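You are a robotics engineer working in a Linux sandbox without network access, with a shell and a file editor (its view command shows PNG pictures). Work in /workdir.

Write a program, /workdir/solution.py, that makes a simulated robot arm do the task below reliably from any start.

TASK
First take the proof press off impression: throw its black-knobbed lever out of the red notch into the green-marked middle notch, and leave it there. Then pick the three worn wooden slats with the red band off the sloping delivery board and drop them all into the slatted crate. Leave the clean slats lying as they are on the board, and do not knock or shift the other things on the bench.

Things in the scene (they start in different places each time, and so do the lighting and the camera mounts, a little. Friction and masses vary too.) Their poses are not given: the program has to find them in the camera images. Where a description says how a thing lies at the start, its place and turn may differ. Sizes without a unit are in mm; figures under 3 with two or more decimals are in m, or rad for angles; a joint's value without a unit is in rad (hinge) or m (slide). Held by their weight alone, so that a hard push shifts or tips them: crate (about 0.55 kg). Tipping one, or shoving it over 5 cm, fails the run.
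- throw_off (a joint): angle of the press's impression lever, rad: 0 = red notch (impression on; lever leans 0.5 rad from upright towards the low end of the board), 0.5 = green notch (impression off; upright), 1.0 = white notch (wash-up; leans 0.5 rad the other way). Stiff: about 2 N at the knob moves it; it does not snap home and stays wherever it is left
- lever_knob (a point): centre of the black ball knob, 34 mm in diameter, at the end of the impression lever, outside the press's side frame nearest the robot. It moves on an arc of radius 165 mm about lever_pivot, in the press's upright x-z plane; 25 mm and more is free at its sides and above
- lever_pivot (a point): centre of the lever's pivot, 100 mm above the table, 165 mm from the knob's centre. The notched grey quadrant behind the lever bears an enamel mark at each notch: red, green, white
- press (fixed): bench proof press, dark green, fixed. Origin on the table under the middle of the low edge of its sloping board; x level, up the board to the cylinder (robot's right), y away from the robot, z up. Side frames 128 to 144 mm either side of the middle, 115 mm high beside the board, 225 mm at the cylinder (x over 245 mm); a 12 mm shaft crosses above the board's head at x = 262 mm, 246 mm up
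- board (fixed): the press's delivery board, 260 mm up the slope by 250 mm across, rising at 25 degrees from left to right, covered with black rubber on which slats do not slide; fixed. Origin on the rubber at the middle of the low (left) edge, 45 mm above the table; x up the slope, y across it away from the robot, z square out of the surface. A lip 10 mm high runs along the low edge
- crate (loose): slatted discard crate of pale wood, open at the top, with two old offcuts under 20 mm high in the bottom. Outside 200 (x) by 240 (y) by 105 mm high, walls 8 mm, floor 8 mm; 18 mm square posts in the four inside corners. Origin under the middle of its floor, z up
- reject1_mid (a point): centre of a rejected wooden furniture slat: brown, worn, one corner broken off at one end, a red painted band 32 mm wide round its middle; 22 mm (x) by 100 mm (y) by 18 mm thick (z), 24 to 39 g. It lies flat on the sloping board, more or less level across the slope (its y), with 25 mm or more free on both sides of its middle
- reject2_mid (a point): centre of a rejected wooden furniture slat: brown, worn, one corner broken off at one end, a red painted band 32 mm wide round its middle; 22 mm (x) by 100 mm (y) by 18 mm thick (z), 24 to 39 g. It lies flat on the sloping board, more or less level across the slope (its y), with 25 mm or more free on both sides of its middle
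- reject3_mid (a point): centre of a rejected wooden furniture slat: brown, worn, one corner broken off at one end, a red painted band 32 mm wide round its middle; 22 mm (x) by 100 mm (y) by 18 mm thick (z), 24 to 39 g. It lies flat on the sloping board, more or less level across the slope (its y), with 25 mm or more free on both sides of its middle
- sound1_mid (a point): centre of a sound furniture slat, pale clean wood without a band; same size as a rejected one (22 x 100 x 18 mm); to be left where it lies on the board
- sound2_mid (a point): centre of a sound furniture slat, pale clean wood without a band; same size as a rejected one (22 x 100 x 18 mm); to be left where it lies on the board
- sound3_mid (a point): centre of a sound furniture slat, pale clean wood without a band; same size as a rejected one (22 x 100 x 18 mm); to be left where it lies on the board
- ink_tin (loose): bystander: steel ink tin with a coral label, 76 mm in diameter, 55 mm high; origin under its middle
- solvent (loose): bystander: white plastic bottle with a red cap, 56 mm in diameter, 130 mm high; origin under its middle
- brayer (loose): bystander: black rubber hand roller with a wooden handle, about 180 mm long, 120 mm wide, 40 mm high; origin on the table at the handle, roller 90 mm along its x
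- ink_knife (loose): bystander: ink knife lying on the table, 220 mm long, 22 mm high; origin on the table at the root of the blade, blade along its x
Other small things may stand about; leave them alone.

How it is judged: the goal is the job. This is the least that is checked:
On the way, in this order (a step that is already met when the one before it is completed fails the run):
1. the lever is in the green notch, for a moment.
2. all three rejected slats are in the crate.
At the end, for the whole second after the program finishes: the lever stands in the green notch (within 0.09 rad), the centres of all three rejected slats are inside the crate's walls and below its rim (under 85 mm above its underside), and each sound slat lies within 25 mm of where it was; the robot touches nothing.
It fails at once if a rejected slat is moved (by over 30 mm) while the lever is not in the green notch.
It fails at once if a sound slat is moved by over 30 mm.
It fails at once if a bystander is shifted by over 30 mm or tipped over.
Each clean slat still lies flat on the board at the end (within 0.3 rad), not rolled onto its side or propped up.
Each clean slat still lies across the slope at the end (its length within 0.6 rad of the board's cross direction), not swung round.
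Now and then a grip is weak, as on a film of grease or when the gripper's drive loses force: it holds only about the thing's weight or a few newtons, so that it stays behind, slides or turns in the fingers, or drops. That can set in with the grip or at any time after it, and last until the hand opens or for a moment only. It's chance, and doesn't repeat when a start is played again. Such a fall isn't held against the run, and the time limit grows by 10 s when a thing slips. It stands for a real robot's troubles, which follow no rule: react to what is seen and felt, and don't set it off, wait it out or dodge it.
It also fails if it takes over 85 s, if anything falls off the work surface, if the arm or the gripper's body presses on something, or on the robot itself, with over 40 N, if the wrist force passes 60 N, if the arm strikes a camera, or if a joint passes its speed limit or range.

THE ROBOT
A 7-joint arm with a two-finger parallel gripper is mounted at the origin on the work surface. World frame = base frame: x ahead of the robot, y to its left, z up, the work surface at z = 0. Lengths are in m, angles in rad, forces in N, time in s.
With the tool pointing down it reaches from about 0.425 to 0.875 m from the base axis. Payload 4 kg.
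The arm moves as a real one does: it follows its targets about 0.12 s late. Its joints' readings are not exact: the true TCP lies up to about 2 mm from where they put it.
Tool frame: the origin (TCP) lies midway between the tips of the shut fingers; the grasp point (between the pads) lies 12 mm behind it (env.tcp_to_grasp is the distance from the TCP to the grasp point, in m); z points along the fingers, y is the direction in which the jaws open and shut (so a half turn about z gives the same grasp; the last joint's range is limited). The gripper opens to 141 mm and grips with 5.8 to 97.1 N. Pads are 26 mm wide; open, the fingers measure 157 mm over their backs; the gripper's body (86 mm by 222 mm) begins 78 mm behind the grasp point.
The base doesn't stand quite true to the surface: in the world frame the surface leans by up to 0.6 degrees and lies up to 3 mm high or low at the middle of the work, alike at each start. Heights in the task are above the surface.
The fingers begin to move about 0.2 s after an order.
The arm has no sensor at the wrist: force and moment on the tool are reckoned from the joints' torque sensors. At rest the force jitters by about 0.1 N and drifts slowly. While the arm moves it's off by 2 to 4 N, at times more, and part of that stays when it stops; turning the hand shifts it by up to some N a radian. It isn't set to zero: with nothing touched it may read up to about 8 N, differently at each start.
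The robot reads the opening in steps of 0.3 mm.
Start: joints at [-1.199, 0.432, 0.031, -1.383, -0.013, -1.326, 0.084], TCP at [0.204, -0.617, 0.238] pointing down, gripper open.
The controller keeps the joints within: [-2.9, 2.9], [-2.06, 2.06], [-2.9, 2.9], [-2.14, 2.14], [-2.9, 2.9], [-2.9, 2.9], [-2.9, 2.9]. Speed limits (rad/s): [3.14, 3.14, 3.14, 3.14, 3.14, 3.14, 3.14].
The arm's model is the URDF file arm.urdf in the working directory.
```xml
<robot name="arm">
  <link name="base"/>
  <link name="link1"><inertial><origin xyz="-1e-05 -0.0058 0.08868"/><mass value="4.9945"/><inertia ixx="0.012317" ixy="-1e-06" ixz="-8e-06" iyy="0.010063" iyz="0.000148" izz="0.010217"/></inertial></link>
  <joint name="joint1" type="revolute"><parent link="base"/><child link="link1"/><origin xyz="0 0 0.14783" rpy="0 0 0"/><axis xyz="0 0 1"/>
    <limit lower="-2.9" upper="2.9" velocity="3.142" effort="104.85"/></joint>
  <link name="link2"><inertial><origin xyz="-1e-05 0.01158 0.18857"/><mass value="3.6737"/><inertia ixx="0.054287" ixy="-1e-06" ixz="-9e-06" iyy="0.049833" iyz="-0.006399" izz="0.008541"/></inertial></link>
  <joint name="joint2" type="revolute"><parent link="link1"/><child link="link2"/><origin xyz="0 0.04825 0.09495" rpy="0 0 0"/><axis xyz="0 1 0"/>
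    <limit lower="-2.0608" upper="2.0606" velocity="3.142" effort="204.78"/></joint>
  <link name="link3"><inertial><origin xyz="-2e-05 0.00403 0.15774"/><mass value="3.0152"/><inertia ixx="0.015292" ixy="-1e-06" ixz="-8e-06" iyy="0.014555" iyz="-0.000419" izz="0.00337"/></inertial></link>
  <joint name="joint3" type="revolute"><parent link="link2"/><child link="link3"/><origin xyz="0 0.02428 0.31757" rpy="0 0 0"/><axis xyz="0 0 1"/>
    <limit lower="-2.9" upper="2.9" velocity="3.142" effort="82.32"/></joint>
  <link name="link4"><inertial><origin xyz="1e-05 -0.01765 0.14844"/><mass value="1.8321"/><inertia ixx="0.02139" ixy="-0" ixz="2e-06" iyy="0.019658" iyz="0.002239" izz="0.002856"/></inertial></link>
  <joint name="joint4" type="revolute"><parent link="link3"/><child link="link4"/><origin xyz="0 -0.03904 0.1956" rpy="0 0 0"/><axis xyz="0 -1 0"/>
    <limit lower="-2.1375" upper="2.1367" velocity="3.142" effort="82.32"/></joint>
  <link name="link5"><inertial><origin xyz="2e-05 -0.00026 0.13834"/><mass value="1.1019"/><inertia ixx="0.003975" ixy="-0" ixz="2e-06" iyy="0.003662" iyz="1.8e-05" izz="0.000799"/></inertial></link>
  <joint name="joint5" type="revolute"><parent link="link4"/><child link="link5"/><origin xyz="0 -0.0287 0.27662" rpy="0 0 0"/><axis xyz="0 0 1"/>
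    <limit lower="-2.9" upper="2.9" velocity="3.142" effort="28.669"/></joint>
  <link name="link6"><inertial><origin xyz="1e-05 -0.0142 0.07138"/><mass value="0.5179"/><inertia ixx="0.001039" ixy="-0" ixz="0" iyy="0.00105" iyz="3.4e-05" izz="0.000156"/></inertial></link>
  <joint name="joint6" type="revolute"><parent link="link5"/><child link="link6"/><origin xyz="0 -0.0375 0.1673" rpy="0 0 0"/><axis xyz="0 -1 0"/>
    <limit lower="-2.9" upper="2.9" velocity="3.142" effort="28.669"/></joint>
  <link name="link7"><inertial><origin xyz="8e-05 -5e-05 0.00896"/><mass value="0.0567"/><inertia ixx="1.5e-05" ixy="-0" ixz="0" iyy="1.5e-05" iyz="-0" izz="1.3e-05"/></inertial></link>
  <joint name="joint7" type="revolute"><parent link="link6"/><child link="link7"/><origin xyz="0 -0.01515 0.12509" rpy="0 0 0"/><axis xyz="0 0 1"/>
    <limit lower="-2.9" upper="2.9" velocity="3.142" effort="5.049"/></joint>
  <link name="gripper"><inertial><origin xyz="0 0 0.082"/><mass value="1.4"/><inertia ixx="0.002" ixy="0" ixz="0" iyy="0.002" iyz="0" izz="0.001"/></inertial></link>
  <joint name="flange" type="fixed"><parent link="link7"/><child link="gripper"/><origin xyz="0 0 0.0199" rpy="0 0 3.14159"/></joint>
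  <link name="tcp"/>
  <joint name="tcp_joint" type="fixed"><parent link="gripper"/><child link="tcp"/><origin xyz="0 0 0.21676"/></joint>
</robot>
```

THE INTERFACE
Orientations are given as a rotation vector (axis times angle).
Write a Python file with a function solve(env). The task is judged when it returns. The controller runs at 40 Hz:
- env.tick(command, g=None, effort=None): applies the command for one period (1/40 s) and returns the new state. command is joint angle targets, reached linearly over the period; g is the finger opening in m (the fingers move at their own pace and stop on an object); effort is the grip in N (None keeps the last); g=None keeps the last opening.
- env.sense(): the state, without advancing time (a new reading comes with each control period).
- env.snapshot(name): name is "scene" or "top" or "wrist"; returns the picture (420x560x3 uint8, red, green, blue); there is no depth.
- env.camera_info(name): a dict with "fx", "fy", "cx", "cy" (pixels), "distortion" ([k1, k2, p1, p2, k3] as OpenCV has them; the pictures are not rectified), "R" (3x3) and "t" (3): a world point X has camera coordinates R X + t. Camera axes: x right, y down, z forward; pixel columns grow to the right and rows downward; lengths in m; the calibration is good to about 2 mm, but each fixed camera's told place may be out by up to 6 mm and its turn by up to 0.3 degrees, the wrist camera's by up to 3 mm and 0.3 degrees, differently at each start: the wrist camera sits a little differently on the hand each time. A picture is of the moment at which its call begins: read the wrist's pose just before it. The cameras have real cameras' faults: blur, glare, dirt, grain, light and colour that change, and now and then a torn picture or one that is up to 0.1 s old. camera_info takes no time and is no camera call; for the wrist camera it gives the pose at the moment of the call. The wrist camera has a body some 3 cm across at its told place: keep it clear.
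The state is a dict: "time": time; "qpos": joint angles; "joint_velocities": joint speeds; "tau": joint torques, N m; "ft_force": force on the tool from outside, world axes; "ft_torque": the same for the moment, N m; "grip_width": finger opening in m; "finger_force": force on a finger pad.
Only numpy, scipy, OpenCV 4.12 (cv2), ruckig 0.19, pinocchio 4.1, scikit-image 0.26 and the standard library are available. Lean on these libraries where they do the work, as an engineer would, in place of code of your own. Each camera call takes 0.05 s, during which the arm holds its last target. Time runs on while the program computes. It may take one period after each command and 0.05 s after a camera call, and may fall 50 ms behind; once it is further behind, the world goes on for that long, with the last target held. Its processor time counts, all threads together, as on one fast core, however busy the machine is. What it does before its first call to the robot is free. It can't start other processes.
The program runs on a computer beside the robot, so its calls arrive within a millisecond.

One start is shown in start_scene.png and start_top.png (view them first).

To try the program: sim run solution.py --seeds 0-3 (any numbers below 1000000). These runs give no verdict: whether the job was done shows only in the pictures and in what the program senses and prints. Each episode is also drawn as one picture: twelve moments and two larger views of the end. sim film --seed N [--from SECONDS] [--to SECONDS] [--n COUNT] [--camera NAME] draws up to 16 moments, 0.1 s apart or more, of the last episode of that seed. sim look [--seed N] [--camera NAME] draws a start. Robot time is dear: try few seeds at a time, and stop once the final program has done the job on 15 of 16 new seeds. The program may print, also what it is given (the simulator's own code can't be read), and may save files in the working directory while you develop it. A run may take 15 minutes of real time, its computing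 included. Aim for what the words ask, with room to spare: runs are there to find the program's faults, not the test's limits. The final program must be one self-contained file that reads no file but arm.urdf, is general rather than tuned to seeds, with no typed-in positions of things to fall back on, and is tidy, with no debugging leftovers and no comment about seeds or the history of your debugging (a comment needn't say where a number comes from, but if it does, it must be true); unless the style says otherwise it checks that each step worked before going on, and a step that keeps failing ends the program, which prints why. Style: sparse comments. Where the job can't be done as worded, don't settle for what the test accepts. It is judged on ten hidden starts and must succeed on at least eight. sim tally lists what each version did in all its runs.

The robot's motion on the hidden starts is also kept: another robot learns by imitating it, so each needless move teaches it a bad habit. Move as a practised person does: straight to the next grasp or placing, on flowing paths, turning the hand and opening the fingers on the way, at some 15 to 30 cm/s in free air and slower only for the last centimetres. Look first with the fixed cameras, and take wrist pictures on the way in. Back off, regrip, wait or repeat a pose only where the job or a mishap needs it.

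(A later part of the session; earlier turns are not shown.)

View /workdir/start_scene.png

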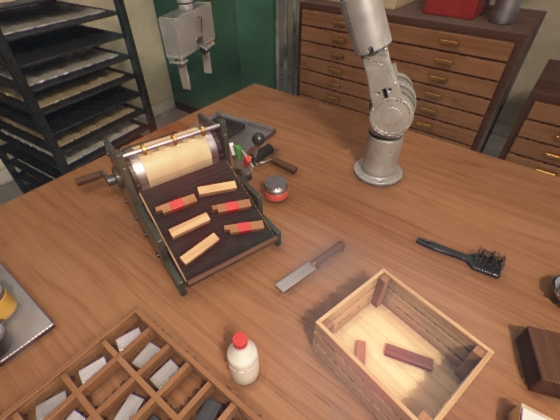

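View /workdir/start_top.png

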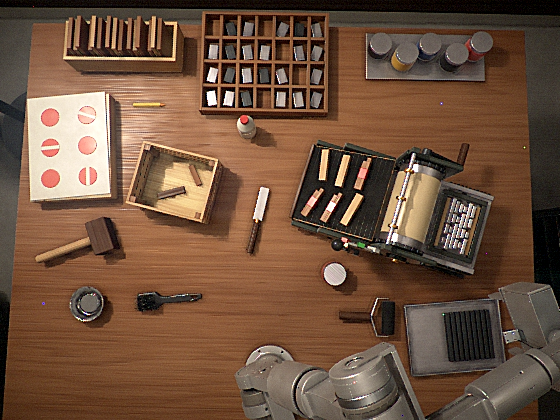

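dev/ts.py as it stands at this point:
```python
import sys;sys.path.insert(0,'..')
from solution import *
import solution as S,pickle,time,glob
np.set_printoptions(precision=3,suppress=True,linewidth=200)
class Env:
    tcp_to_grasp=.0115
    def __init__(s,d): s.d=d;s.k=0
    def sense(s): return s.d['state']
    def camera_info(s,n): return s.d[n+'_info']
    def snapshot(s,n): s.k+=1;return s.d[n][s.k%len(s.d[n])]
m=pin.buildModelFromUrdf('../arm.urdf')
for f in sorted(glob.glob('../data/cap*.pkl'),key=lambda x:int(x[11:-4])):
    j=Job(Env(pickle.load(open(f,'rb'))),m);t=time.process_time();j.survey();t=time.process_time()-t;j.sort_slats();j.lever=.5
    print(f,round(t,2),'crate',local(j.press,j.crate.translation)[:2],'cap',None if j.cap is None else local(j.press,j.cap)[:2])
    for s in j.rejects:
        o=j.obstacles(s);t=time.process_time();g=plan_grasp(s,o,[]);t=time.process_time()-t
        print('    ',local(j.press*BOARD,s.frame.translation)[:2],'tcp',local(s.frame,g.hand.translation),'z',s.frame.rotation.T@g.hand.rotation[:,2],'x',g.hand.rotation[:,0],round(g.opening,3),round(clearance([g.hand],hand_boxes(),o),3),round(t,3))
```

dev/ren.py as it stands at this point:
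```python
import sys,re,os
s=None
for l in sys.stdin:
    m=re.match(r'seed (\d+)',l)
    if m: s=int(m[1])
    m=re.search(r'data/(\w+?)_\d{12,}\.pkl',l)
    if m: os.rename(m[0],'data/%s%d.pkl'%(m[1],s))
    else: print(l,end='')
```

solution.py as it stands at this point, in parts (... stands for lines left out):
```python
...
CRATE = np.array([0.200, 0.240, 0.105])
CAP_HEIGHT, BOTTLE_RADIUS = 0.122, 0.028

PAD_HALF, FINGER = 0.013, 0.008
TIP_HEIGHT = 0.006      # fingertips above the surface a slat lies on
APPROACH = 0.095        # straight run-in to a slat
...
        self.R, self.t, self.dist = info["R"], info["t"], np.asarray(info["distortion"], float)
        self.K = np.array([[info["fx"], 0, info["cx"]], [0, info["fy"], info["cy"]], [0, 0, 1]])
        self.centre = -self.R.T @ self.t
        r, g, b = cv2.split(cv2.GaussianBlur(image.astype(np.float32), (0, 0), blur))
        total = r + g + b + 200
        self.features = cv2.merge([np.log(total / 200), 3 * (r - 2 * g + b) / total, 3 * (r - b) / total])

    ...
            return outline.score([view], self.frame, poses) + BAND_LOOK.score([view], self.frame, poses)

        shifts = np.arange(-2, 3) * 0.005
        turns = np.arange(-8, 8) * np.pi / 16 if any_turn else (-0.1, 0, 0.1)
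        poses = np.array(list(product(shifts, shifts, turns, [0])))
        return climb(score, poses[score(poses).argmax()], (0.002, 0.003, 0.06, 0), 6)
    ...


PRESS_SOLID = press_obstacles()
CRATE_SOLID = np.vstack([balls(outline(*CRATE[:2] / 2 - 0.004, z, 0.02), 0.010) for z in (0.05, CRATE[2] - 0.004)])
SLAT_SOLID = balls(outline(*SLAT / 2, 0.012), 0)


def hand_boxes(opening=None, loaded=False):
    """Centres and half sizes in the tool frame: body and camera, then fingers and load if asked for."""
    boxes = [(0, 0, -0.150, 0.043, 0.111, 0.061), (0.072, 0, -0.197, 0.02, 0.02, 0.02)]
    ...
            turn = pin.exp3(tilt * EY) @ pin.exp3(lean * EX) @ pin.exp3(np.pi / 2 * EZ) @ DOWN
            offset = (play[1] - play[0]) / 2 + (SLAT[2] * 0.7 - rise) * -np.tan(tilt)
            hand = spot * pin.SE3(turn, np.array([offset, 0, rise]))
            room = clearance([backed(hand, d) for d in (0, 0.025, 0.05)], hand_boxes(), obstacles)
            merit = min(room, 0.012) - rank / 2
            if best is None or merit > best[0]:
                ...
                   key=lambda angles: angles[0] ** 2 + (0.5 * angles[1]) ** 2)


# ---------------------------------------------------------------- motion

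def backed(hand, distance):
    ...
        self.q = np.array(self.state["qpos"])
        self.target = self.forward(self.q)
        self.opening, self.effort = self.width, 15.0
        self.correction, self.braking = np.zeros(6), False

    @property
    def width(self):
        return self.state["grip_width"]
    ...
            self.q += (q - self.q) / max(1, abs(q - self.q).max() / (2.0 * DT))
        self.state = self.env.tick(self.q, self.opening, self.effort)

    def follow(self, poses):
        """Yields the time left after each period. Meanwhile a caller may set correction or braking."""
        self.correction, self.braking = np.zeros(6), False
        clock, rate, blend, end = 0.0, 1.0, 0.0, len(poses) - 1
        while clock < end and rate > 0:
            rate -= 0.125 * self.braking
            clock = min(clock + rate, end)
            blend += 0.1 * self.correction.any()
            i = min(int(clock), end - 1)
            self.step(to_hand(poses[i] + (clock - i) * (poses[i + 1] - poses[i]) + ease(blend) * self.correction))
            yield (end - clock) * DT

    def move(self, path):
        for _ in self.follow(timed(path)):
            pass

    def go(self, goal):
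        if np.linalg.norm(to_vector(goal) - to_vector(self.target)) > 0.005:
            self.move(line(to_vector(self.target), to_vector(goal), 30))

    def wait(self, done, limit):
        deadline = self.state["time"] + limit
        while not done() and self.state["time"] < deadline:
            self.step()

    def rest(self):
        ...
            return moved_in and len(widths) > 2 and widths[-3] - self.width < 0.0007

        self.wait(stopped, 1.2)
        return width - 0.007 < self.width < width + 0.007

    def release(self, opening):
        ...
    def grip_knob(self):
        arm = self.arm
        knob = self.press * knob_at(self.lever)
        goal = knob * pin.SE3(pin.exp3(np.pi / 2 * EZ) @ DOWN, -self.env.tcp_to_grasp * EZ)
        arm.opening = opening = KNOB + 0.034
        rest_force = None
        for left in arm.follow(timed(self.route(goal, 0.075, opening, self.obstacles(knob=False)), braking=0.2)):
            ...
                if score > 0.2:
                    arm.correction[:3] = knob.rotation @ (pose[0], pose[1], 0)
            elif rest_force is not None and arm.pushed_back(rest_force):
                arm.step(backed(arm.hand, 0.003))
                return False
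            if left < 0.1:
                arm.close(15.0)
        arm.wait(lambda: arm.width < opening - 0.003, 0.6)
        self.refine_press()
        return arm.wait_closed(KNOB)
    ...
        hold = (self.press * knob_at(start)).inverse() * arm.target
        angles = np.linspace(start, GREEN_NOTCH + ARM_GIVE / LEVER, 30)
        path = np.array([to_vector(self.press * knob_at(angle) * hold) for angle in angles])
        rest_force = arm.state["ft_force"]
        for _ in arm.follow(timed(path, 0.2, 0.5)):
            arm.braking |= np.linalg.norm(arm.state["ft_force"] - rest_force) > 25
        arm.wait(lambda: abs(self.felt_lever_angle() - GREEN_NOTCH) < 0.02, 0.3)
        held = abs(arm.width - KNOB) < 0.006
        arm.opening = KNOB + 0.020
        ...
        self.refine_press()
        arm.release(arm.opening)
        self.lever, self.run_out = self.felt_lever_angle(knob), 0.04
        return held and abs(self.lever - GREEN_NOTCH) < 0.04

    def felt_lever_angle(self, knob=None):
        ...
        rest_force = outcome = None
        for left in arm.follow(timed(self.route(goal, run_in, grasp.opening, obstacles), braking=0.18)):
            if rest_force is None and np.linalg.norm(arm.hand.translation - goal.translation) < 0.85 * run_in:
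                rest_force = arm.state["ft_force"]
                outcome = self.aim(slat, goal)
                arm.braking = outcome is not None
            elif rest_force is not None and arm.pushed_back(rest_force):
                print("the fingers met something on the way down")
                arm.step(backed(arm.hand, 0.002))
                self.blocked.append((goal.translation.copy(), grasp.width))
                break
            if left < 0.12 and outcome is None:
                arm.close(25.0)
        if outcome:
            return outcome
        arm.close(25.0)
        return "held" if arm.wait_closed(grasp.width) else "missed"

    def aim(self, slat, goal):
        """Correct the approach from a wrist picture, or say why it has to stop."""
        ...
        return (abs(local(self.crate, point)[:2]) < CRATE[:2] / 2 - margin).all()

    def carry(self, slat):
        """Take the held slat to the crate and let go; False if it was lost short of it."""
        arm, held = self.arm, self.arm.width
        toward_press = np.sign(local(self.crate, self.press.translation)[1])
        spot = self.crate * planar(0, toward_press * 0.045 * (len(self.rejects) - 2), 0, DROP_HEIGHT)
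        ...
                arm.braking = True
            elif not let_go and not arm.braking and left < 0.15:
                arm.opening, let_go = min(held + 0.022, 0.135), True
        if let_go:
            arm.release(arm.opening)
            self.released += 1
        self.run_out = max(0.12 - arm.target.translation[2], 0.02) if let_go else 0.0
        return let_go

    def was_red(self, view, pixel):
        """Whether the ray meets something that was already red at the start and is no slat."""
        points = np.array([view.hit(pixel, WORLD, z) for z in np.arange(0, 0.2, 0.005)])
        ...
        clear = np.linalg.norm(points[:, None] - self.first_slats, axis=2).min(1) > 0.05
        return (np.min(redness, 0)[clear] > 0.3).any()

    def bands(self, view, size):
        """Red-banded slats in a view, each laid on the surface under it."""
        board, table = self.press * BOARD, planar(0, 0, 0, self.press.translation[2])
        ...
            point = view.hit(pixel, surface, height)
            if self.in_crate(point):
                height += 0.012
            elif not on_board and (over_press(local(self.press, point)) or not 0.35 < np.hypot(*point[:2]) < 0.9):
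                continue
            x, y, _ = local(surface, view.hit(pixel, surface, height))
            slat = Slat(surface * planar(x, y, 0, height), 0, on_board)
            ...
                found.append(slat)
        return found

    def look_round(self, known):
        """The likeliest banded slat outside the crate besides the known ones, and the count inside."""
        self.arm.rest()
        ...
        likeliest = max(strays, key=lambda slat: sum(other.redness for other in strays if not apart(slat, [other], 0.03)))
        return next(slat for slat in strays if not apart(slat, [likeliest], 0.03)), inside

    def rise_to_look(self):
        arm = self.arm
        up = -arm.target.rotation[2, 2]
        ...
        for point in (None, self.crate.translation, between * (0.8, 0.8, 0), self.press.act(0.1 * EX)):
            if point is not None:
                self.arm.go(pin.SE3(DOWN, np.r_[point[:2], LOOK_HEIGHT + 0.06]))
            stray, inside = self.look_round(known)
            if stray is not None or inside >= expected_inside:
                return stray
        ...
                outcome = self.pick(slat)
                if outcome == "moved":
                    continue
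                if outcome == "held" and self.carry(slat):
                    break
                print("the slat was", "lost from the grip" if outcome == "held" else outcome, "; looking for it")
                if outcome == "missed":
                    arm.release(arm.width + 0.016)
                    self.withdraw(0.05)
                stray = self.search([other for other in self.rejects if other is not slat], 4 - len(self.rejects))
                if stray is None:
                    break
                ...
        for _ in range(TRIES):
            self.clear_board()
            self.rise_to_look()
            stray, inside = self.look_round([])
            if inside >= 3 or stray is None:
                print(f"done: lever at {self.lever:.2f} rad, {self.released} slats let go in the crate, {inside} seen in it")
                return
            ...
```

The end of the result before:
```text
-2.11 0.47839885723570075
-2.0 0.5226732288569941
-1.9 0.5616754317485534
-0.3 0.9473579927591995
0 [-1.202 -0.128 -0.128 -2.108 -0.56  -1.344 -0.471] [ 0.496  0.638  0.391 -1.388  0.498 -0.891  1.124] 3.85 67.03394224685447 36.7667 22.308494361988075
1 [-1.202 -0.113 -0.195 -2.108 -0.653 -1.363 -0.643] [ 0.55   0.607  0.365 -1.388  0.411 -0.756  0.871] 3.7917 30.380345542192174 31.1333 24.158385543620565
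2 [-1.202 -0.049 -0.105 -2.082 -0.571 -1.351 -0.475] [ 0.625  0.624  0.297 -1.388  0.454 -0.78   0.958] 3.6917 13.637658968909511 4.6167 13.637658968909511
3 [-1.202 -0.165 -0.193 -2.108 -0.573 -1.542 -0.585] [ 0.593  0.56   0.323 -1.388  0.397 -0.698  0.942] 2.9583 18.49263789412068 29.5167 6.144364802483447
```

```bash
cd /workdir; python3 - <<'E'
s=open('solution.py').read()
def rep(a,b):
    global s
    assert s.count(a)==1,(a,s.count(a))
    s=s.replace(a,b)
def cut(a,b,new):
    global s
    i=s.index(a);j=s.index(b,i);s=s[:i]+new+s[j:]
rep('''        r, g, b = cv2.split(cv2.GaussianBlur(image.astype(np.float32), (0, 0), blur))
''','''        gain = np.float32(np.clip(110 / (np.median(image[:250:6, ::6].mean(2)) + 1), 1, 6))
        r, g, b = cv2.split(cv2.GaussianBlur(gain * image, (0, 0), blur))
''')
rep("TRIES = 5\n","JAM_FORCE = 22.0\nTRIES = 6\n")
rep("PAD_HALF, FINGER =","SHOULDER, WRIST_BEHIND = 0.243 * EZ, 0.362\nREACH = 0.505, 0.93     # shoulder to wrist, with the elbow off its limit\nPAD_HALF, FINGER =")
rep("balls(outline(*CRATE[:2] / 2 - 0.004, z, 0.02), 0.010) for z in (0.05, CRATE[2] - 0.004)","balls(outline(*CRATE[:2] / 2 - 0.004, z, 0.016), 0.007) for z in (0.02, 0.06, CRATE[2] - 0.004)")
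cut("def hand_boxes","# ---------------------------------------------------------------- motion",'''BODY_BOXES = np.array([(0, 0, -0.150, 0.043, 0.111, 0.061), (0.072, 0, -0.197, 0.02, 0.02, 0.02)])


def hand_boxes(opening, loaded):
    """Centres and half sizes, in the tool frame, of the body, camera, fingers and load."""
    fingers = [(0, side * (opening / 2 + 0.006), -0.045, PAD_HALF, 0.006, 0.045) for side in (-1, 1)]
    load = [(0, 0, 0, 0.06, opening / 2 + 0.01, 0.02)] if loaded else []
    return np.vstack([BODY_BOXES, *fingers, *load])


def clearance(hands, boxes, obstacles):
    """Least distance from the obstacles to the boxes, negative where they overlap."""
    points = np.concatenate([local(hand, obstacles[:, :3]) for hand in hands])
    radii = np.tile(obstacles[:, 3], len(hands))
    near = (abs(points[:, 0]) < 0.2) & (abs(points[:, 1]) < 0.22) & (points[:, 2] < 0.11)
    beyond = abs(points[near, None] - boxes[:, :3]) - boxes[:, 3:]
    distance = np.linalg.norm(np.maximum(beyond, 0), axis=2) + np.minimum(beyond.max(2), 0)
    return (distance.min(1) - radii[near]).min(initial=1.0)


def out_of_reach(hand):
    span = np.linalg.norm(hand.act(-WRIST_BEHIND * EZ) - SHOULDER)
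    return max(REACH[0] - span, span - REACH[1], 0)


def hand_over(frame, tilt, lean):
    """Fingers down the frame's z and jaws along its x, then tilted about y and leant about x."""
    return frame * pin.SE3(pin.exp3(tilt * EY) @ pin.exp3(lean * EX) @ pin.exp3(np.pi / 2 * EZ) @ DOWN, np.zeros(3))


@dataclass
class Grasp:
    hand: pin.SE3
    opening: float
    width: float


def grasp_options():
    """(cost, lengthwise, slide, tilt, lean), the plainest grasp first."""
    holds = [(0.1 * abs(slide), False, slide) for slide in np.arange(-3, 4) * 0.012]
    holds += [(0.005 + 0.3 * abs(slide), True, slide) for slide in (0, -0.008, 0.008)]
    tilts, leans = np.radians(np.arange(-15, 16, 5)), np.radians(np.arange(-30, 31, 10))
    return sorted((cost + 0.06 * tilt ** 2 + 0.012 * lean ** 2, lengthwise, slide, tilt, lean)
                  for (cost, lengthwise, slide), tilt, lean in product(holds, tilts, leans)
                  if not (lengthwise and abs(tilt) > 0.01))


GRASP_OPTIONS = grasp_options()


def plan_grasp(slat, obstacles, blocked):
    """The plainest grasp that leaves room for the fingers and the body."""
    frame = slat.frame
    if frame.rotation[:, 1] @ frame.translation < 0:
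        frame = frame * planar(0, 0, np.pi)
    quarter = np.copysign(np.pi / 2, -frame.rotation[:, 0] @ frame.translation)
    obstacles = obstacles[np.linalg.norm(obstacles[:, :3] - frame.translation, axis=1) < 0.27]
    radius = obstacles[:, 3]
    least, best = np.inf, None
    for cost, lengthwise, slide, tilt, lean in GRASP_OPTIONS:
        if cost >= least:
            break
        width = SLAT[1] if lengthwise else SLAT[0]
        rise = max(TIP_HEIGHT, 0.003 + (width / 2 + 0.016) * abs(np.sin(tilt)) + PAD_HALF * abs(np.sin(lean)) / 2)
        spot = frame * planar(0, 0, quarter * lengthwise) * planar((rise - 0.012) * np.tan(tilt), slide, 0, rise - SLAT[2] / 2)
        hand = hand_over(spot, tilt, lean)
        x, y, z = local(hand, obstacles[:, :3]).T
        beside = (abs(x) < PAD_HALF + 0.003 + radius) & (z < 0.002 + radius) & (z > -0.09)
        gaps = np.array([(side * y - radius)[beside & (side * y > 0)].min(initial=1.0) - width / 2 for side in (-1, 1)])
        cost += max(0.021 - gaps.min(), 0) + 2 * max(FINGER + 0.002 - gaps.min(), 0) + 3 * out_of_reach(hand)
        cost += 0.008 * sum(np.linalg.norm(hand.translation - other.hand.translation) < 0.016 and other.width == width
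                            for other in blocked)
        if cost >= least:
            continue
        play = np.clip((gaps - FINGER) / 2, 0.002, 0.011)
        play = np.minimum(play, play.min() if play.min() > 0.006 else 0.009)
        hand = hand * planar(0, (play[1] - play[0]) / 2, 0)
        room = clearance([hand, backed(hand, 0.04)], BODY_BOXES, obstacles)
        cost += 2 * max(0.013 - room, 0)
        if cost < least:
            least, best = cost, Grasp(hand, width + play.sum(), width)
    return best


''')
rep("self.correction, self.braking = np.zeros(6), False\n\n    @property","self.correction, self.braking, self.jammed = np.zeros(6), False, False\n\n    @property")
cut("    def follow","    def move",'''    def follow(self, poses):
        """Yields the time left after each period. Meanwhile a caller may set correction or braking."""
        self.correction, self.braking, self.jammed = np.zeros(6), False, False
        clock, rate, blend, end = 0.0, 1.0, 0.0, len(poses) - 1
        rest_force = self.state["ft_force"]
        while clock < end and rate > 0:
            rate -= 0.125 * self.braking
            clock = min(clock + rate, end)
            blend += 0.1 * self.correction.any()
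            i = min(int(clock), end - 1)
            self.step(to_hand(poses[i] + (clock - i) * (poses[i + 1] - poses[i]) + ease(blend) * self.correction))
            if np.linalg.norm(self.state["ft_force"] - rest_force) > JAM_FORCE:
                self.give_way()
                return
            yield (end - clock) * DT

    def give_way(self):
        print("the hand met something and gave way")
        self.jammed = True
        target = backed(self.hand, 0.003)
        for _ in range(8):
            self.step(target)

''')
rep("return width - 0.007 < self.width < width + 0.007","return width - 0.006 < self.width < width + 0.004")
rep('''        goal = knob * pin.SE3(pin.exp3(np.pi / 2 * EZ) @ DOWN, -self.env.tcp_to_grasp * EZ)
''','''        goal = min((backed(hand_over(knob, (GREEN_NOTCH - self.lever) / 2, -lean), -self.env.tcp_to_grasp)
                    for lean in (0, 0.1, 0.2, 0.3)), key=out_of_reach)
        knob = pin.SE3(goal.rotation, knob.translation)
''')
rep('''                arm.step(backed(arm.hand, 0.003))
                return False
            if left < 0.1:
                arm.close(15.0)
''','''                arm.give_way()
                break
            if left < 0.1:
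                arm.close(15.0)
        if arm.jammed:
            return False
''')
rep('''        rest_force = arm.state["ft_force"]
        for _ in arm.follow(timed(path, 0.2, 0.5)):
            arm.braking |= np.linalg.norm(arm.state["ft_force"] - rest_force) > 25
''','''        arm.move(path, 0.2)
''')
rep('''    def move(self, path):
        for _ in self.follow(timed(path)):''','''    def move(self, path, speed=FREE_SPEED):
        for _ in self.follow(timed(path, speed)):''')
rep("abs(self.lever - GREEN_NOTCH) < 0.04","abs(self.lever - GREEN_NOTCH) < 0.05")
rep('''                print("the fingers met something on the way down")
                arm.step(backed(arm.hand, 0.002))
                self.blocked.append((goal.translation.copy(), grasp.width))
                break
            if left < 0.12 and outcome is None:
                arm.close(25.0)
        if outcome:
            return outcome
        arm.close(25.0)
        return "held" if arm.wait_closed(grasp.width) else "missed"
''','''                arm.give_way()
                break
            if left < 0.12 and outcome is None:
                arm.close(25.0)
        if outcome is None and np.linalg.norm(arm.hand.translation - goal.translation) < 0.018:
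            arm.close(25.0)
            if arm.wait_closed(grasp.width):
                return "held"
        if outcome is None or arm.jammed:
            self.blocked.append(grasp)
            arm.release(max(grasp.opening, arm.width))
            self.withdraw(0.06)
        return outcome or "missed"
''')
rep('''                if outcome == "missed":
                    arm.release(arm.width + 0.016)
                    self.withdraw(0.05)
''','')
rep('''                print("the slat was", "lost from the grip" if outcome == "held" else outcome, "; looking for it")''',
'''                print(f"the slat was {'lost from the grip' if outcome == 'held' else outcome}; looking for it")''')
rep('''        if let_go:
            arm.release(arm.opening)
            self.released += 1
        self.run_out = max(0.12 - arm.target.translation[2], 0.02) if let_go else 0.0
        return let_go
''','''        if arm.jammed and not let_go and arm.width > 0.012:
            self.withdraw(0.04)
            return None
        if let_go:
            arm.wait(lambda: arm.width > held + 0.006, 1.0)
            self.released += 1
            self.run_out = 0.045
        return let_go
''')
rep('''        """Take the held slat to the crate and let go; False if it was lost short of it."""
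''','''        """Take the held slat to the crate and let go; False if it was lost, None if the way was barred."""
''')
rep('''                if outcome == "held" and self.carry(slat):''','''                if outcome == "held" and self.deliver(slat):''')
rep('''    def was_red''','''    def deliver(self, slat):
        for _ in range(3):
            delivered = self.carry(slat)
            if delivered is not None:
                return delivered
        raise Failure("the way to the crate is barred")

    def was_red''')
rep('''            elif not on_board and (over_press(local(self.press, point)) or not 0.35 < np.hypot(*point[:2]) < 0.9):
                continue''','''            elif not on_board and not self.within_fall(point):
                continue''')
rep('''    def bands(''','''    def within_fall(self, point):
        """Whether a slat dropped on its way could lie at this point of the table."""
        there, between = local(self.press, point), (self.crate.translation + self.press.translation) / 2
        return there[0] < 0.06 and not over_press(there) and np.linalg.norm(point - between) < 0.35

    def bands(''')
cut("    def look_round","    def rise_to_look",'''    def count_inside(self, seen):
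        return sum(self.in_crate(slat.frame.translation) and slat.redness > 0.17 for slat in seen)

    def look_round(self, known, expected_inside):
        """The likeliest banded slat outside the crate besides the known ones, and the count inside."""
        self.arm.rest()
        wrist = self.arm.picture()
        for slat in self.slats:
            if slat not in self.rejects:
                pose, score = SLAT_LOOK.fit([wrist], slat.frame, ORIGIN, (0.004, 0.004, 0.06, 0))
                if score > 0.35:
                    slat.frame = slat.frame * planar(*pose)

        def outside(seen):
            return [slat for slat in seen if not self.in_crate(slat.frame.translation) and apart(slat, known, 0.018)]

        seen = self.bands(wrist, 4.0)
        strays, inside = outside(seen), self.count_inside(seen)
        if inside < expected_inside and all(slat.redness < 0.3 for slat in strays):
            for view in self.fixed_views():
                seen = self.bands(view, 2.0)
                strays, inside = strays + outside(seen), max(inside, self.count_inside(seen))
        support = [sum(other.redness for other in strays if not apart(slat, [other], 0.03)) for slat in strays]
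        if max(support, default=0) < (0.12 if inside < expected_inside else 0.3):
            return None, inside
        likeliest = strays[np.argmax(support)]
        return max((slat for slat in strays if not apart(slat, [likeliest], 0.03)), key=lambda slat: slat.redness), inside

''')
rep("self.look_round(known)","self.look_round(known, expected_inside)")
rep("self.look_round([])\n            if inside >= 3 or stray is None:","self.look_round([], 3)\n            if stray is None:")
rep("np.arange(-8, 8) * np.pi / 16 if any_turn","np.arange(-8, 8) * np.pi / 16 if any_turn")
open('solution.py','w').write(s)
E
cd dev; sed -i 's/hand_boxes()/BODY_BOXES/' ts.py; OMP_NUM_THREADS=1 python3 ts.py | cut -c1-150 | awk '/cap/ || !/0.044 0.0[2-9]/'; cd ..;  sim run dev/wrap.py --seeds 16-23 | python3 dev/ren.py | sed 's/array//g;s/np.False_/F/g;s/np.True_/T/g' | grep -v 'carry True\|survey'
```

```text
../data/cap0.pkl 0.25 crate [-0.209  0.018] cap [-0.046  0.187]
     [0.045 0.05 ] tcp [-0.001  0.    -0.001] z [-0.174  0.    -0.985] x [0.996 0.049 0.079] 0.044 0.018 0.006
../data/cap1.pkl 0.24 crate [-0.33  0.  ] cap [-0.119  0.175]
../data/cap2.pkl 0.23 crate [-0.45  -0.107] cap [-0.274  0.187]
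     [0.187 0.061] tcp [-0.    -0.    -0.003] z [-0.  0. -1.] x [ 0.992  0.072 -0.103] 0.044 0.016 0.0
../data/cap3.pkl 0.22 crate [-0.397 -0.123] cap [-0.202  0.213]
     [0.186 0.059] tcp [-0.     0.    -0.003] z [ 0. -0. -1.] x [ 0.982  0.17  -0.087] 0.044 0.017 0.0
../data/cap4.pkl 0.24 crate [-0.392 -0.118] cap [-0.105  0.127]
../data/cap5.pkl 0.23 crate [-0.278 -0.068] cap [-0.035  0.2  ]
     [0.039 0.059] tcp [-0.    -0.    -0.003] z [-0.  0. -1.] x [ 0.93   0.354 -0.098] 0.041 0.038 0.0
../data/cap6.pkl 0.23 crate [-0.302 -0.107] cap [-0.125  0.154]
     [0.186 0.053] tcp [-0.     0.    -0.003] z [ 0.  0. -1.] x [ 0.965 -0.254  0.066] 0.044 0.018 0.0
../data/cap7.pkl 0.23 crate [-0.251 -0.135] cap [-0.203  0.071]
../data/cap8.pkl 0.23 crate [-0.271 -0.159] cap [-0.126  0.148]
../data/cap9.pkl 0.23 crate [-0.221 -0.016] cap [-0.045  0.216]
     [0.041 0.059] tcp [-0.001 -0.    -0.001] z [-0.174 -0.    -0.985] x [ 0.935  0.346 -0.08 ] 0.044 0.019 0.005
../data/cap10.pkl 0.23 crate [-0.42  -0.073] cap [-0.162  0.188]
     [0.183 0.055] tcp [-0.    -0.    -0.003] z [ 0. -0. -1.] x [ 0.99   0.118 -0.082] 0.044 0.018 0.0
../data/cap11.pkl 0.23 crate [-0.295 -0.011] cap [-0.124  0.18 ]
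     [ 0.185 -0.054] tcp [ 0.    -0.    -0.003] z [ 0.  0. -1.] x [ 0.895 -0.415  0.162] 0.044 0.017 0.0
../data/cap12.pkl 0.23 crate [-0.28  -0.243] cap [-0.281  0.023]
../data/cap13.pkl 0.22 crate [-0.258 -0.06 ] cap [-0.087  0.184]
../data/cap14.pkl 0.22 crate [-0.266 -0.039] cap [-0.115  0.171]
     [ 0.184 -0.056] tcp [ 0.    -0.    -0.003] z [-0. -0. -1.] x [ 0.988 -0.118  0.096] 0.044 0.019 0.0
../data/cap15.pkl 0.23 crate [-0.271 -0.085] cap [-0.082  0.141]
seed 16: ran (25.77 s, 0.29 s of it while the program computed)
  peaks (forces smoothed over 0.04 s; joint_speed as a share of its limit): {'wrist_N': 16.09, 'joint_speed': 0.45}
  printed:
     4.13 refine_press None (([ 587.6, -115.1,    0. ]), [([4.3, 5.3, 0. ]), ([-8.3, -9.1,  0. ])], [-0.1, -0.08, -0.05, 0.16, 0.16, 0.47])
     4.26 grip_knob True (([-1.6, -8.6,  2.2]), 0.0333, ([ 141.2, -169.7,  236.1]))
     5.63 refine_press None (([ 589.3, -115.5,    1.7]), [([5.7, 5. , 1.7]), ([-6.9, -9.4,  1.7])], [-0.1, -0.09, -0.05, 0.17, 0.18, 0.56])
     5.63 swing_knob True (np.float64(0.523), 0.0529)
     7.36 aim None (([-4.8, -0.5, -0. ]), ([-0., -0.,  0.]))
     8.61 pick held (0.0217, 24.941303730010986)
    13.16 aim None (([-5.2, -2.1, -0. ]), ([-0.1, -0.4, -1.7]))
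    14.43 pick held (0.0217, 24.987873136997223)
    19.16 aim None (([-4.7, -2.1, -0. ]), ([-0. , -0.2, -1.1]))
    20.43 pick held (0.0217, 24.902323186397552)
           bands [(([519.6, 149.9,  22.7]), 175, 0.57, F), (([514.4, 247.5,  22.7]), 175, 0.5, F), (([535.5, 208.9,  22.7]), 179, 0.45, F), (([622.9, 109.2,  22.7]), 101, 0.11, F)]
    done: lever at 0.52 rad, 3 slats let go in the crate, 3 seen in it
seed 17: ran (26.47 s, 0.2 s of it while the program computed)
  peaks (forces smoothed over 0.04 s; joint_speed as a share of its limit): {'wrist_N': 16.4, 'joint_speed': 0.33}
  printed:
     4.17 refine_press None (([592.3, -96. ,   0. ]), [([ 9.1, -9.2,  0. ]), ([-3.8, -4.2,  0. ])], [-0.09, -0.07, -0.05, 0.39, 0.44, 0.49])
     4.30 grip_knob True (([ 6. ,  1.2, -0.3]), 0.0333, ([ 119. , -168.1,  233.4]))
     5.85 refine_press None (([594.4, -93.9,   2.5]), [([10.6, -7.1,  2.5]), ([-2.3, -2.2,  2.5])], [-0.12, -0.1, -0.07, 0.44, 0.55, 0.56])
     5.85 swing_knob True (np.float64(0.539), 0.0521)
     7.90 aim None (([-3.3, -4.1, -0. ]), ([0. , 0.2, 0.8]))
     9.12 pick held (0.0217, 24.963301420211792)
    13.82 aim None (([-6.7,  0.6, -0. ]), ([ 0. , -0.1, -0.4]))
    15.10 pick held (0.0219, 24.65900480747223)
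    19.88 aim None (([-3.8, -3.1, -0. ]), ([-0. ,  0.2,  1.1]))
    21.15 pick held (0.0217, 24.991426169872284)
           bands [(([541. , 169.8,  23.5]), 149, 0.73, F), (([558.2, 250.3,  23.5]), 11, 0.76, F), (([548.8, 297.7,  23.5]), 167, 0.58, F)]
    done: lever at 0.54 rad, 3 slats let go in the crate, 3 seen in it
seed 18: ran (29.35 s, 0.3 s of it while the program computed)
  peaks (forces smoothed over 0.04 s; joint_speed as a share of its limit): {'wrist_N': 13.75, 'joint_speed': 0.56}
  printed:
     4.44 refine_press None (([582.2,   3.6,   0. ]), [([-1.5, -0.7,  0. ]), ([-4.7, -5.9,  0. ])], [-0.1, -0.09, -0.08, 0.18, 0.27, 0.45])
     4.57 grip_knob True (([-4.2,  0.7, -0.2]), 0.0333, ([ 126.5, -171.2,  233.4]))
     6.04 refine_press None (([584.4,   2.3,   3.3]), [([ 0.2, -1.9,  3.3]), ([-3. , -7.2,  3.3])], [-0.13, -0.12, -0.1, 0.17, 0.41, 0.57])
     6.04 swing_knob True (np.float64(0.507), 0.0521)
     7.82 aim None (([-5. ,  1.1,  0. ]), ([ 0. , -0.1, -0.5]))
     9.07 pick held (0.0219, 24.579488039016724)
    12.89 aim None (([-6. ,  1.8, -0.3]), ([-0. ,  0.2,  0.6]))
    14.14 pick held (0.0222, 24.196715172220138)
    18.04 aim None (([-4.7, -1.7,  0. ]), ([-0. , -0.2, -1. ]))
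    19.32 pick held (0.0219, 24.662297666072845)
           bands [(([590.4, 212.8,  24.3]), 1, 0.72, F), (([608.3, 245. ,  24.3]), 1, 0.26, F), (([637.2,  78.2,  24.3]), 74, 0.13, F), (([832.4, 133.3,  12.3]), 60, 0.16, F), (([831.9, 155.4,  12.3]), 115, 0.15, F)]
           bands [(([615.5, 243.7,  24.3]), 175, 0.39, F), (([578.1, 173.7,  24.3]), 7, 0.19, F), (([562.2, 239.5,  24.3]), 102, 0.09, F)]
           bands [(([573.9, 167.5,  24.3]), 7, 0.43, F), (([587.4, 205.2,  24.3]), 4, 0.31, F), (([608.4, 237.3,  24.3]), 1, 0.27, F)]
    25.07 aim None (([ 8.7,  3.3, -1.5]), ([-0.8, -0.3,  8.7]))
    the hand met something and gave way
    26.37 pick missed (0.0441, 0.0)
    the slat was missed; looking for it
           bands [(([573.2, 173. ,  24.3]), 6, 0.77, F), (([585.7, 210.7,  24.3]), 3, 0.43, F), (([603.1, 243.1,  24.3]), 15, 0.26, F), (([462. , 295.1,  12.3]), 68, 0.15, F)]
           bands [(([573.3, 173.2,  24.3]), 6, 0.77, F), (([586. , 210.5,  24.3]), 3, 0.48, F), (([603.6, 242.8,  24.3]), 15, 0.27, F)]
    done: lever at 0.51 rad, 3 slats let go in the crate, 3 seen in it
seed 19: ran (28.02 s, 0.29 s of it while the program computed)
  peaks (forces smoothed over 0.04 s; joint_speed as a share of its limit): {'wrist_N': 18.95, 'joint_speed': 0.45}
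  printed:
     4.23 refine_press None (([608.3, -94.7,   0. ]), [([-5.6, -4.3,  0. ]), ([ 1.6, -2.8,  0. ])], [-0.08, -0.06, -0.05, 0.4, 0.41, 0.55])
     4.36 grip_knob True (([-4.8, -3.9,  1.1]), 0.0333, ([ 132.4, -169. ,  235. ]))
     5.78 refine_press None (([609.6, -94.6,   1. ]), [([-4.1, -4.3,  1. ]), ([ 3. , -2.8,  1. ])], [-0.09, -0.08, -0.05, 0.48, 0.5, 0.64])
     5.78 swing_knob True (np.float64(0.513), 0.0521)
     7.71 aim None (([-4.7,  0.2, -0. ]), ([0. , 0.1, 0.6]))
     8.96 pick held (0.0219, 24.875724613666534)
    13.98 aim None (([-7.3, -0.4,  0. ]), ([-0. , -0.3, -1.2]))
    15.26 pick held (0.0217, 24.895311892032623)
    20.86 aim None (([-4. , -3.9, -0. ]), ([ 0. , -0. , -0.2]))
    22.13 pick held (0.0217, 24.83347177505493)
           bands [(([634.6, 332.2,  22. ]), 5, 0.81, F), (([642.3, 388.4,  22. ]), 162, 0.7, F), (([609.5, 298.6,  22. ]), 8, 0.61, F)]
    done: lever at 0.51 rad, 3 slats let go in the crate, 3 seen in it
seed 20: ran (27.37 s, 0.2 s of it while the program computed)
  peaks (forces smoothed over 0.04 s; joint_speed as a share of its limit): {'wrist_N': 12.51, 'joint_speed': 0.41}
  printed:
     4.22 refine_press None (([603.9, -69.1,   0. ]), [([-0.4,  5.6,  0. ]), ([-1.2,  2.4,  0. ])], [-0.07, -0.06, -0.03, 0.36, 0.47, 0.59])
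     4.35 grip_knob True (([-2.4, -1.9,  0.5]), 0.0333, ([ 137.4, -170.5,  234.2]))
     5.75 refine_press None (([605.8, -68.6,   2.5]), [([1.6, 6.1, 2.5]), ([0.7, 2.9, 2.5])], [-0.08, -0.07, -0.04, 0.4, 0.52, 0.68])
     5.75 swing_knob True (np.float64(0.514), 0.0521)
     7.47 aim None (([-3.2, -1. ,  0. ]), ([-0. , -0.1, -0.5]))
     8.72 pick held (0.0219, 24.69589591026306)
    13.88 aim None (([-2.1, -1.2,  0. ]), ([-0.1, -0.6, -2.8]))
    15.18 pick held (0.0219, 24.674351513385773)
    20.52 aim None (([-1.2, -1.6, -0. ]), ([-0.1, -0.6, -2.8]))
    21.80 pick held (0.0219, 24.4952176108926)
           bands [(([510.5, 301.7,  23.5]), 6, 0.74, F), (([528.2, 339.3,  23.5]), 5, 0.81, F), (([520. , 383.9,  23.5]), 7, 0.56, F), (([448.4, 401.3,  23.5]), 134, 0.12, F)]
    done: lever at 0.51 rad, 3 slats let go in the crate, 3 seen in it
seed 21: ran (24.67 s, 0.2 s of it while the program computed)
  peaks (forces smoothed over 0.04 s; joint_speed as a share of its limit): {'wrist_N': 14.52, 'joint_speed': 0.54}
  printed:
     4.67 refine_press None (([607.4,  81.4,   0. ]), [([-3.8, -6.2,  0. ]), ([3.8, 1.3, 0. ])], [-0.11, -0.08, -0.07, 0.22, 0.31, 0.4])
     4.80 grip_knob True (([ -2.3, -14.7,   3.6]), 0.0333, ([ 139.9, -170.4,  237.3]))
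     6.20 refine_press None (([608.6,  81.8,   0.5]), [([-2.5, -5.8,  0.5]), ([5.1, 1.6, 0.5])], [-0.13, -0.12, -0.07, 0.26, 0.45, 0.45])
     6.20 swing_knob True (np.float64(0.515), 0.0529)
     7.97 aim None (([-3.4,  1.5, -0. ]), ([ 0.1, -0.6, -2.6]))
     9.22 pick held (0.0222, 24.29091364145279)
    13.28 aim None (([-3.7,  1.2, -0.7]), ([-0.3, -1.2, -4.4]))
    14.53 pick held (0.0224, 24.008384025910345)
    18.52 aim None (([-3.7,  1.2,  0. ]), ([ 0.1, -1. , -4.7]))
    19.80 pick held (0.0222, 24.34211376883212)
           bands [(([591.4, 349.5,  21.5]), 12, 0.71, F), (([586.6, 261.7,  21.5]), 9, 0.68, F), (([611.3, 303.6,  21.5]), 14, 0.77, F)]
    done: lever at 0.51 rad, 3 slats let go in the crate, 3 seen in it
seed 22: ran (32.45 s, 0.35 s of it while the program computed)
  peaks (forces smoothed over 0.04 s; joint_speed as a share of its limit): {'wrist_N': 17.5, 'joint_speed': 0.61}
  printed:
     4.58 refine_press None (([593.5,  65.2,   0. ]), [([0.4, 1.1, 0. ]), ([ 2.4, -6.8,  0. ])], [-0.12, -0.12, -0.09, 0.24, 0.26, 0.35])
     4.71 grip_knob True (([ 1.7, -4.3,  1.1]), 0.0333, ([ 131.8, -167.9,  234.7]))
     6.16 refine_press None (([595.3,  66.5,   3.3]), [([2.3, 2.4, 3.3]), ([ 4.2, -5.5,  3.3])], [-0.14, -0.14, -0.1, 0.29, 0.34, 0.42])
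     6.16 swing_knob True (np.float64(0.528), 0.0521)
     8.08 aim None (([1.1, 0.1, 0. ]), ([-0. , -0.5, -2.5]))
     9.33 pick held (0.0217, 24.858627319335938)
    13.43 aim None (([-4.2,  1.2,  0. ]), ([-0. , -0.5, -2.4]))
    14.71 pick held (0.0219, 24.566321074962616)
    19.31 aim None (([ 1.3, -1.6,  0. ]), ([-0. , -0.8, -3.6]))
    20.58 pick held (0.0219, 24.379579829778077)
           bands [(([607.8, 352.7,  24.3]), 13, 0.81, F), (([590.4, 397.4,  24.3]), 12, 0.77, F), (([592.8, 308.5,  24.3]), 23, 0.73, F), (([869.2, 111.4,  12.3]), 46, 0.33, F), (([495.9, 526.4,  12.3]), 91, 0.08, F)]
    26.68 aim moved (([0., 0., 0.]), ([0., 0., 0.]))
    26.93 pick moved (0.0441, 0.0)
    28.23 aim moved (([0., 0., 0.]), ([0., 0., 0.]))
    28.48 pick moved (0.0441, 0.0)
    28.51 aim unseen (([0., 0., 0.]), ([0., 0., 0.]))
    28.76 pick unseen (0.0441, 0.0)
    the slat was unseen; looking for it
           bands [(([867.3, 238.8,  12.3]), 1, 0.09, F)]
           bands [(([600.4, 402.2,  24.3]), 8, 0.56, F), (([617.7, 359.5,  24.3]), 11, 0.61, F), (([602.3, 313.4,  24.3]), 26, 0.44, F)]
           bands [(([602.5, 351.1,  24.3]), 14, 0.29, F), (([590.2, 305.8,  24.3]), 25, 0.15, F), (([585.2, 394.8,  24.3]), 10, 0.24, F)]
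           bands []
           bands [(([600.3, 402.7,  24.3]), 9, 0.55, F), (([617.5, 359.5,  24.3]), 11, 0.61, F), (([602.1, 313.2,  24.3]), 26, 0.41, F)]
           bands [(([602.4, 351.1,  24.3]), 14, 0.29, F), (([590.2, 305.8,  24.3]), 25, 0.15, F), (([585.5, 394.8,  24.3]), 11, 0.24, F)]
    done: lever at 0.53 rad, 3 slats let go in the crate, 3 seen in it
seed 23: ran (29.5 s, 0.28 s of it while the program computed)
  peaks (forces smoothed over 0.04 s; joint_speed as a share of its limit): {'wrist_N': 13.32, 'joint_speed': 0.36}
  printed:
     4.45 refine_press None (([597.7,   8.4,   0. ]), [([-1.1,  1.6, -0. ]), ([ 0.1, -4.8, -0. ])], [-0.22, -0.17, -0.16, 0.28, 0.34, 0.37])
     4.58 grip_knob True (([-2.2, -9.4,  2.4]), 0.0333, ([ 138.4, -170.1,  236.1]))
     5.95 refine_press None (([599.6,   8.8,   3.8]), [([0.6, 2.1, 3.8]), ([ 1.7, -4.4,  3.8])], [-0.27, -0.19, -0.18, 0.28, 0.33, 0.36])
     5.95 swing_knob True (np.float64(0.524), 0.0521)
     7.95 aim None (([ 0.7, -3.1, -0. ]), ([-0. , -0.2, -0.7]))
     9.20 pick held (0.0217, 24.85158920288086)
    13.72 aim None (([ 0. , -2.2, -0. ]), ([-0. , -0.5, -2. ]))
    14.97 pick held (0.0219, 24.766530990600586)
    19.50 aim None (([-1.3, -2.8, -0. ]), ([-0. , -0.4, -1.8]))
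    20.77 pick held (0.0219, 24.48946099339082)
    21.32 carry False 
    the slat was lost from the grip; looking for it
           bands [(([833.6, 168.9,  12.8]), 122, 0.07, F)]
           bands [(([655.5, -90.6, 103.4]), 178, 0.15, T)]
           bands [(([424.3, 195.2,  24.8]), 11, 0.45, F), (([449. , 236.7,  24.8]), 176, 0.4, F), (([647.8, -95.2, 105.7]), 179, 0.45, T)]
    23.15 aim None (([ 1.3, -5.8,  0. ]), ([-0. , -0.5, -2.3]))
    24.32 pick held (0.0219, 24.68532085418701)
           bands [(([430. , 201. ,  24.8]), 9, 0.31, F), (([449.9, 287.8,  24.8]), 2, 0.39, F), (([454.7, 241.4,  24.8]), 174, 0.33, F)]
    done: lever at 0.52 rad, 3 slats let go in the crate, 3 seen in it
seed 16 drawn, picture: /workdir/pics/film_34_16.png
seed 17 drawn, picture: /workdir/pics/film_34_17.png
seed 18 drawn, picture: /workdir/pics/film_34_18.png
seed 19 drawn, picture: /workdir/pics/film_34_19.png
seed 20 drawn, picture: /workdir/pics/film_34_20.png
seed 21 drawn, picture: /workdir/pics/film_34_21.png
seed 22 drawn, picture: /workdir/pics/film_34_22.png
seed 23 drawn, picture: /workdir/pics/film_34_23.png
8 run
```

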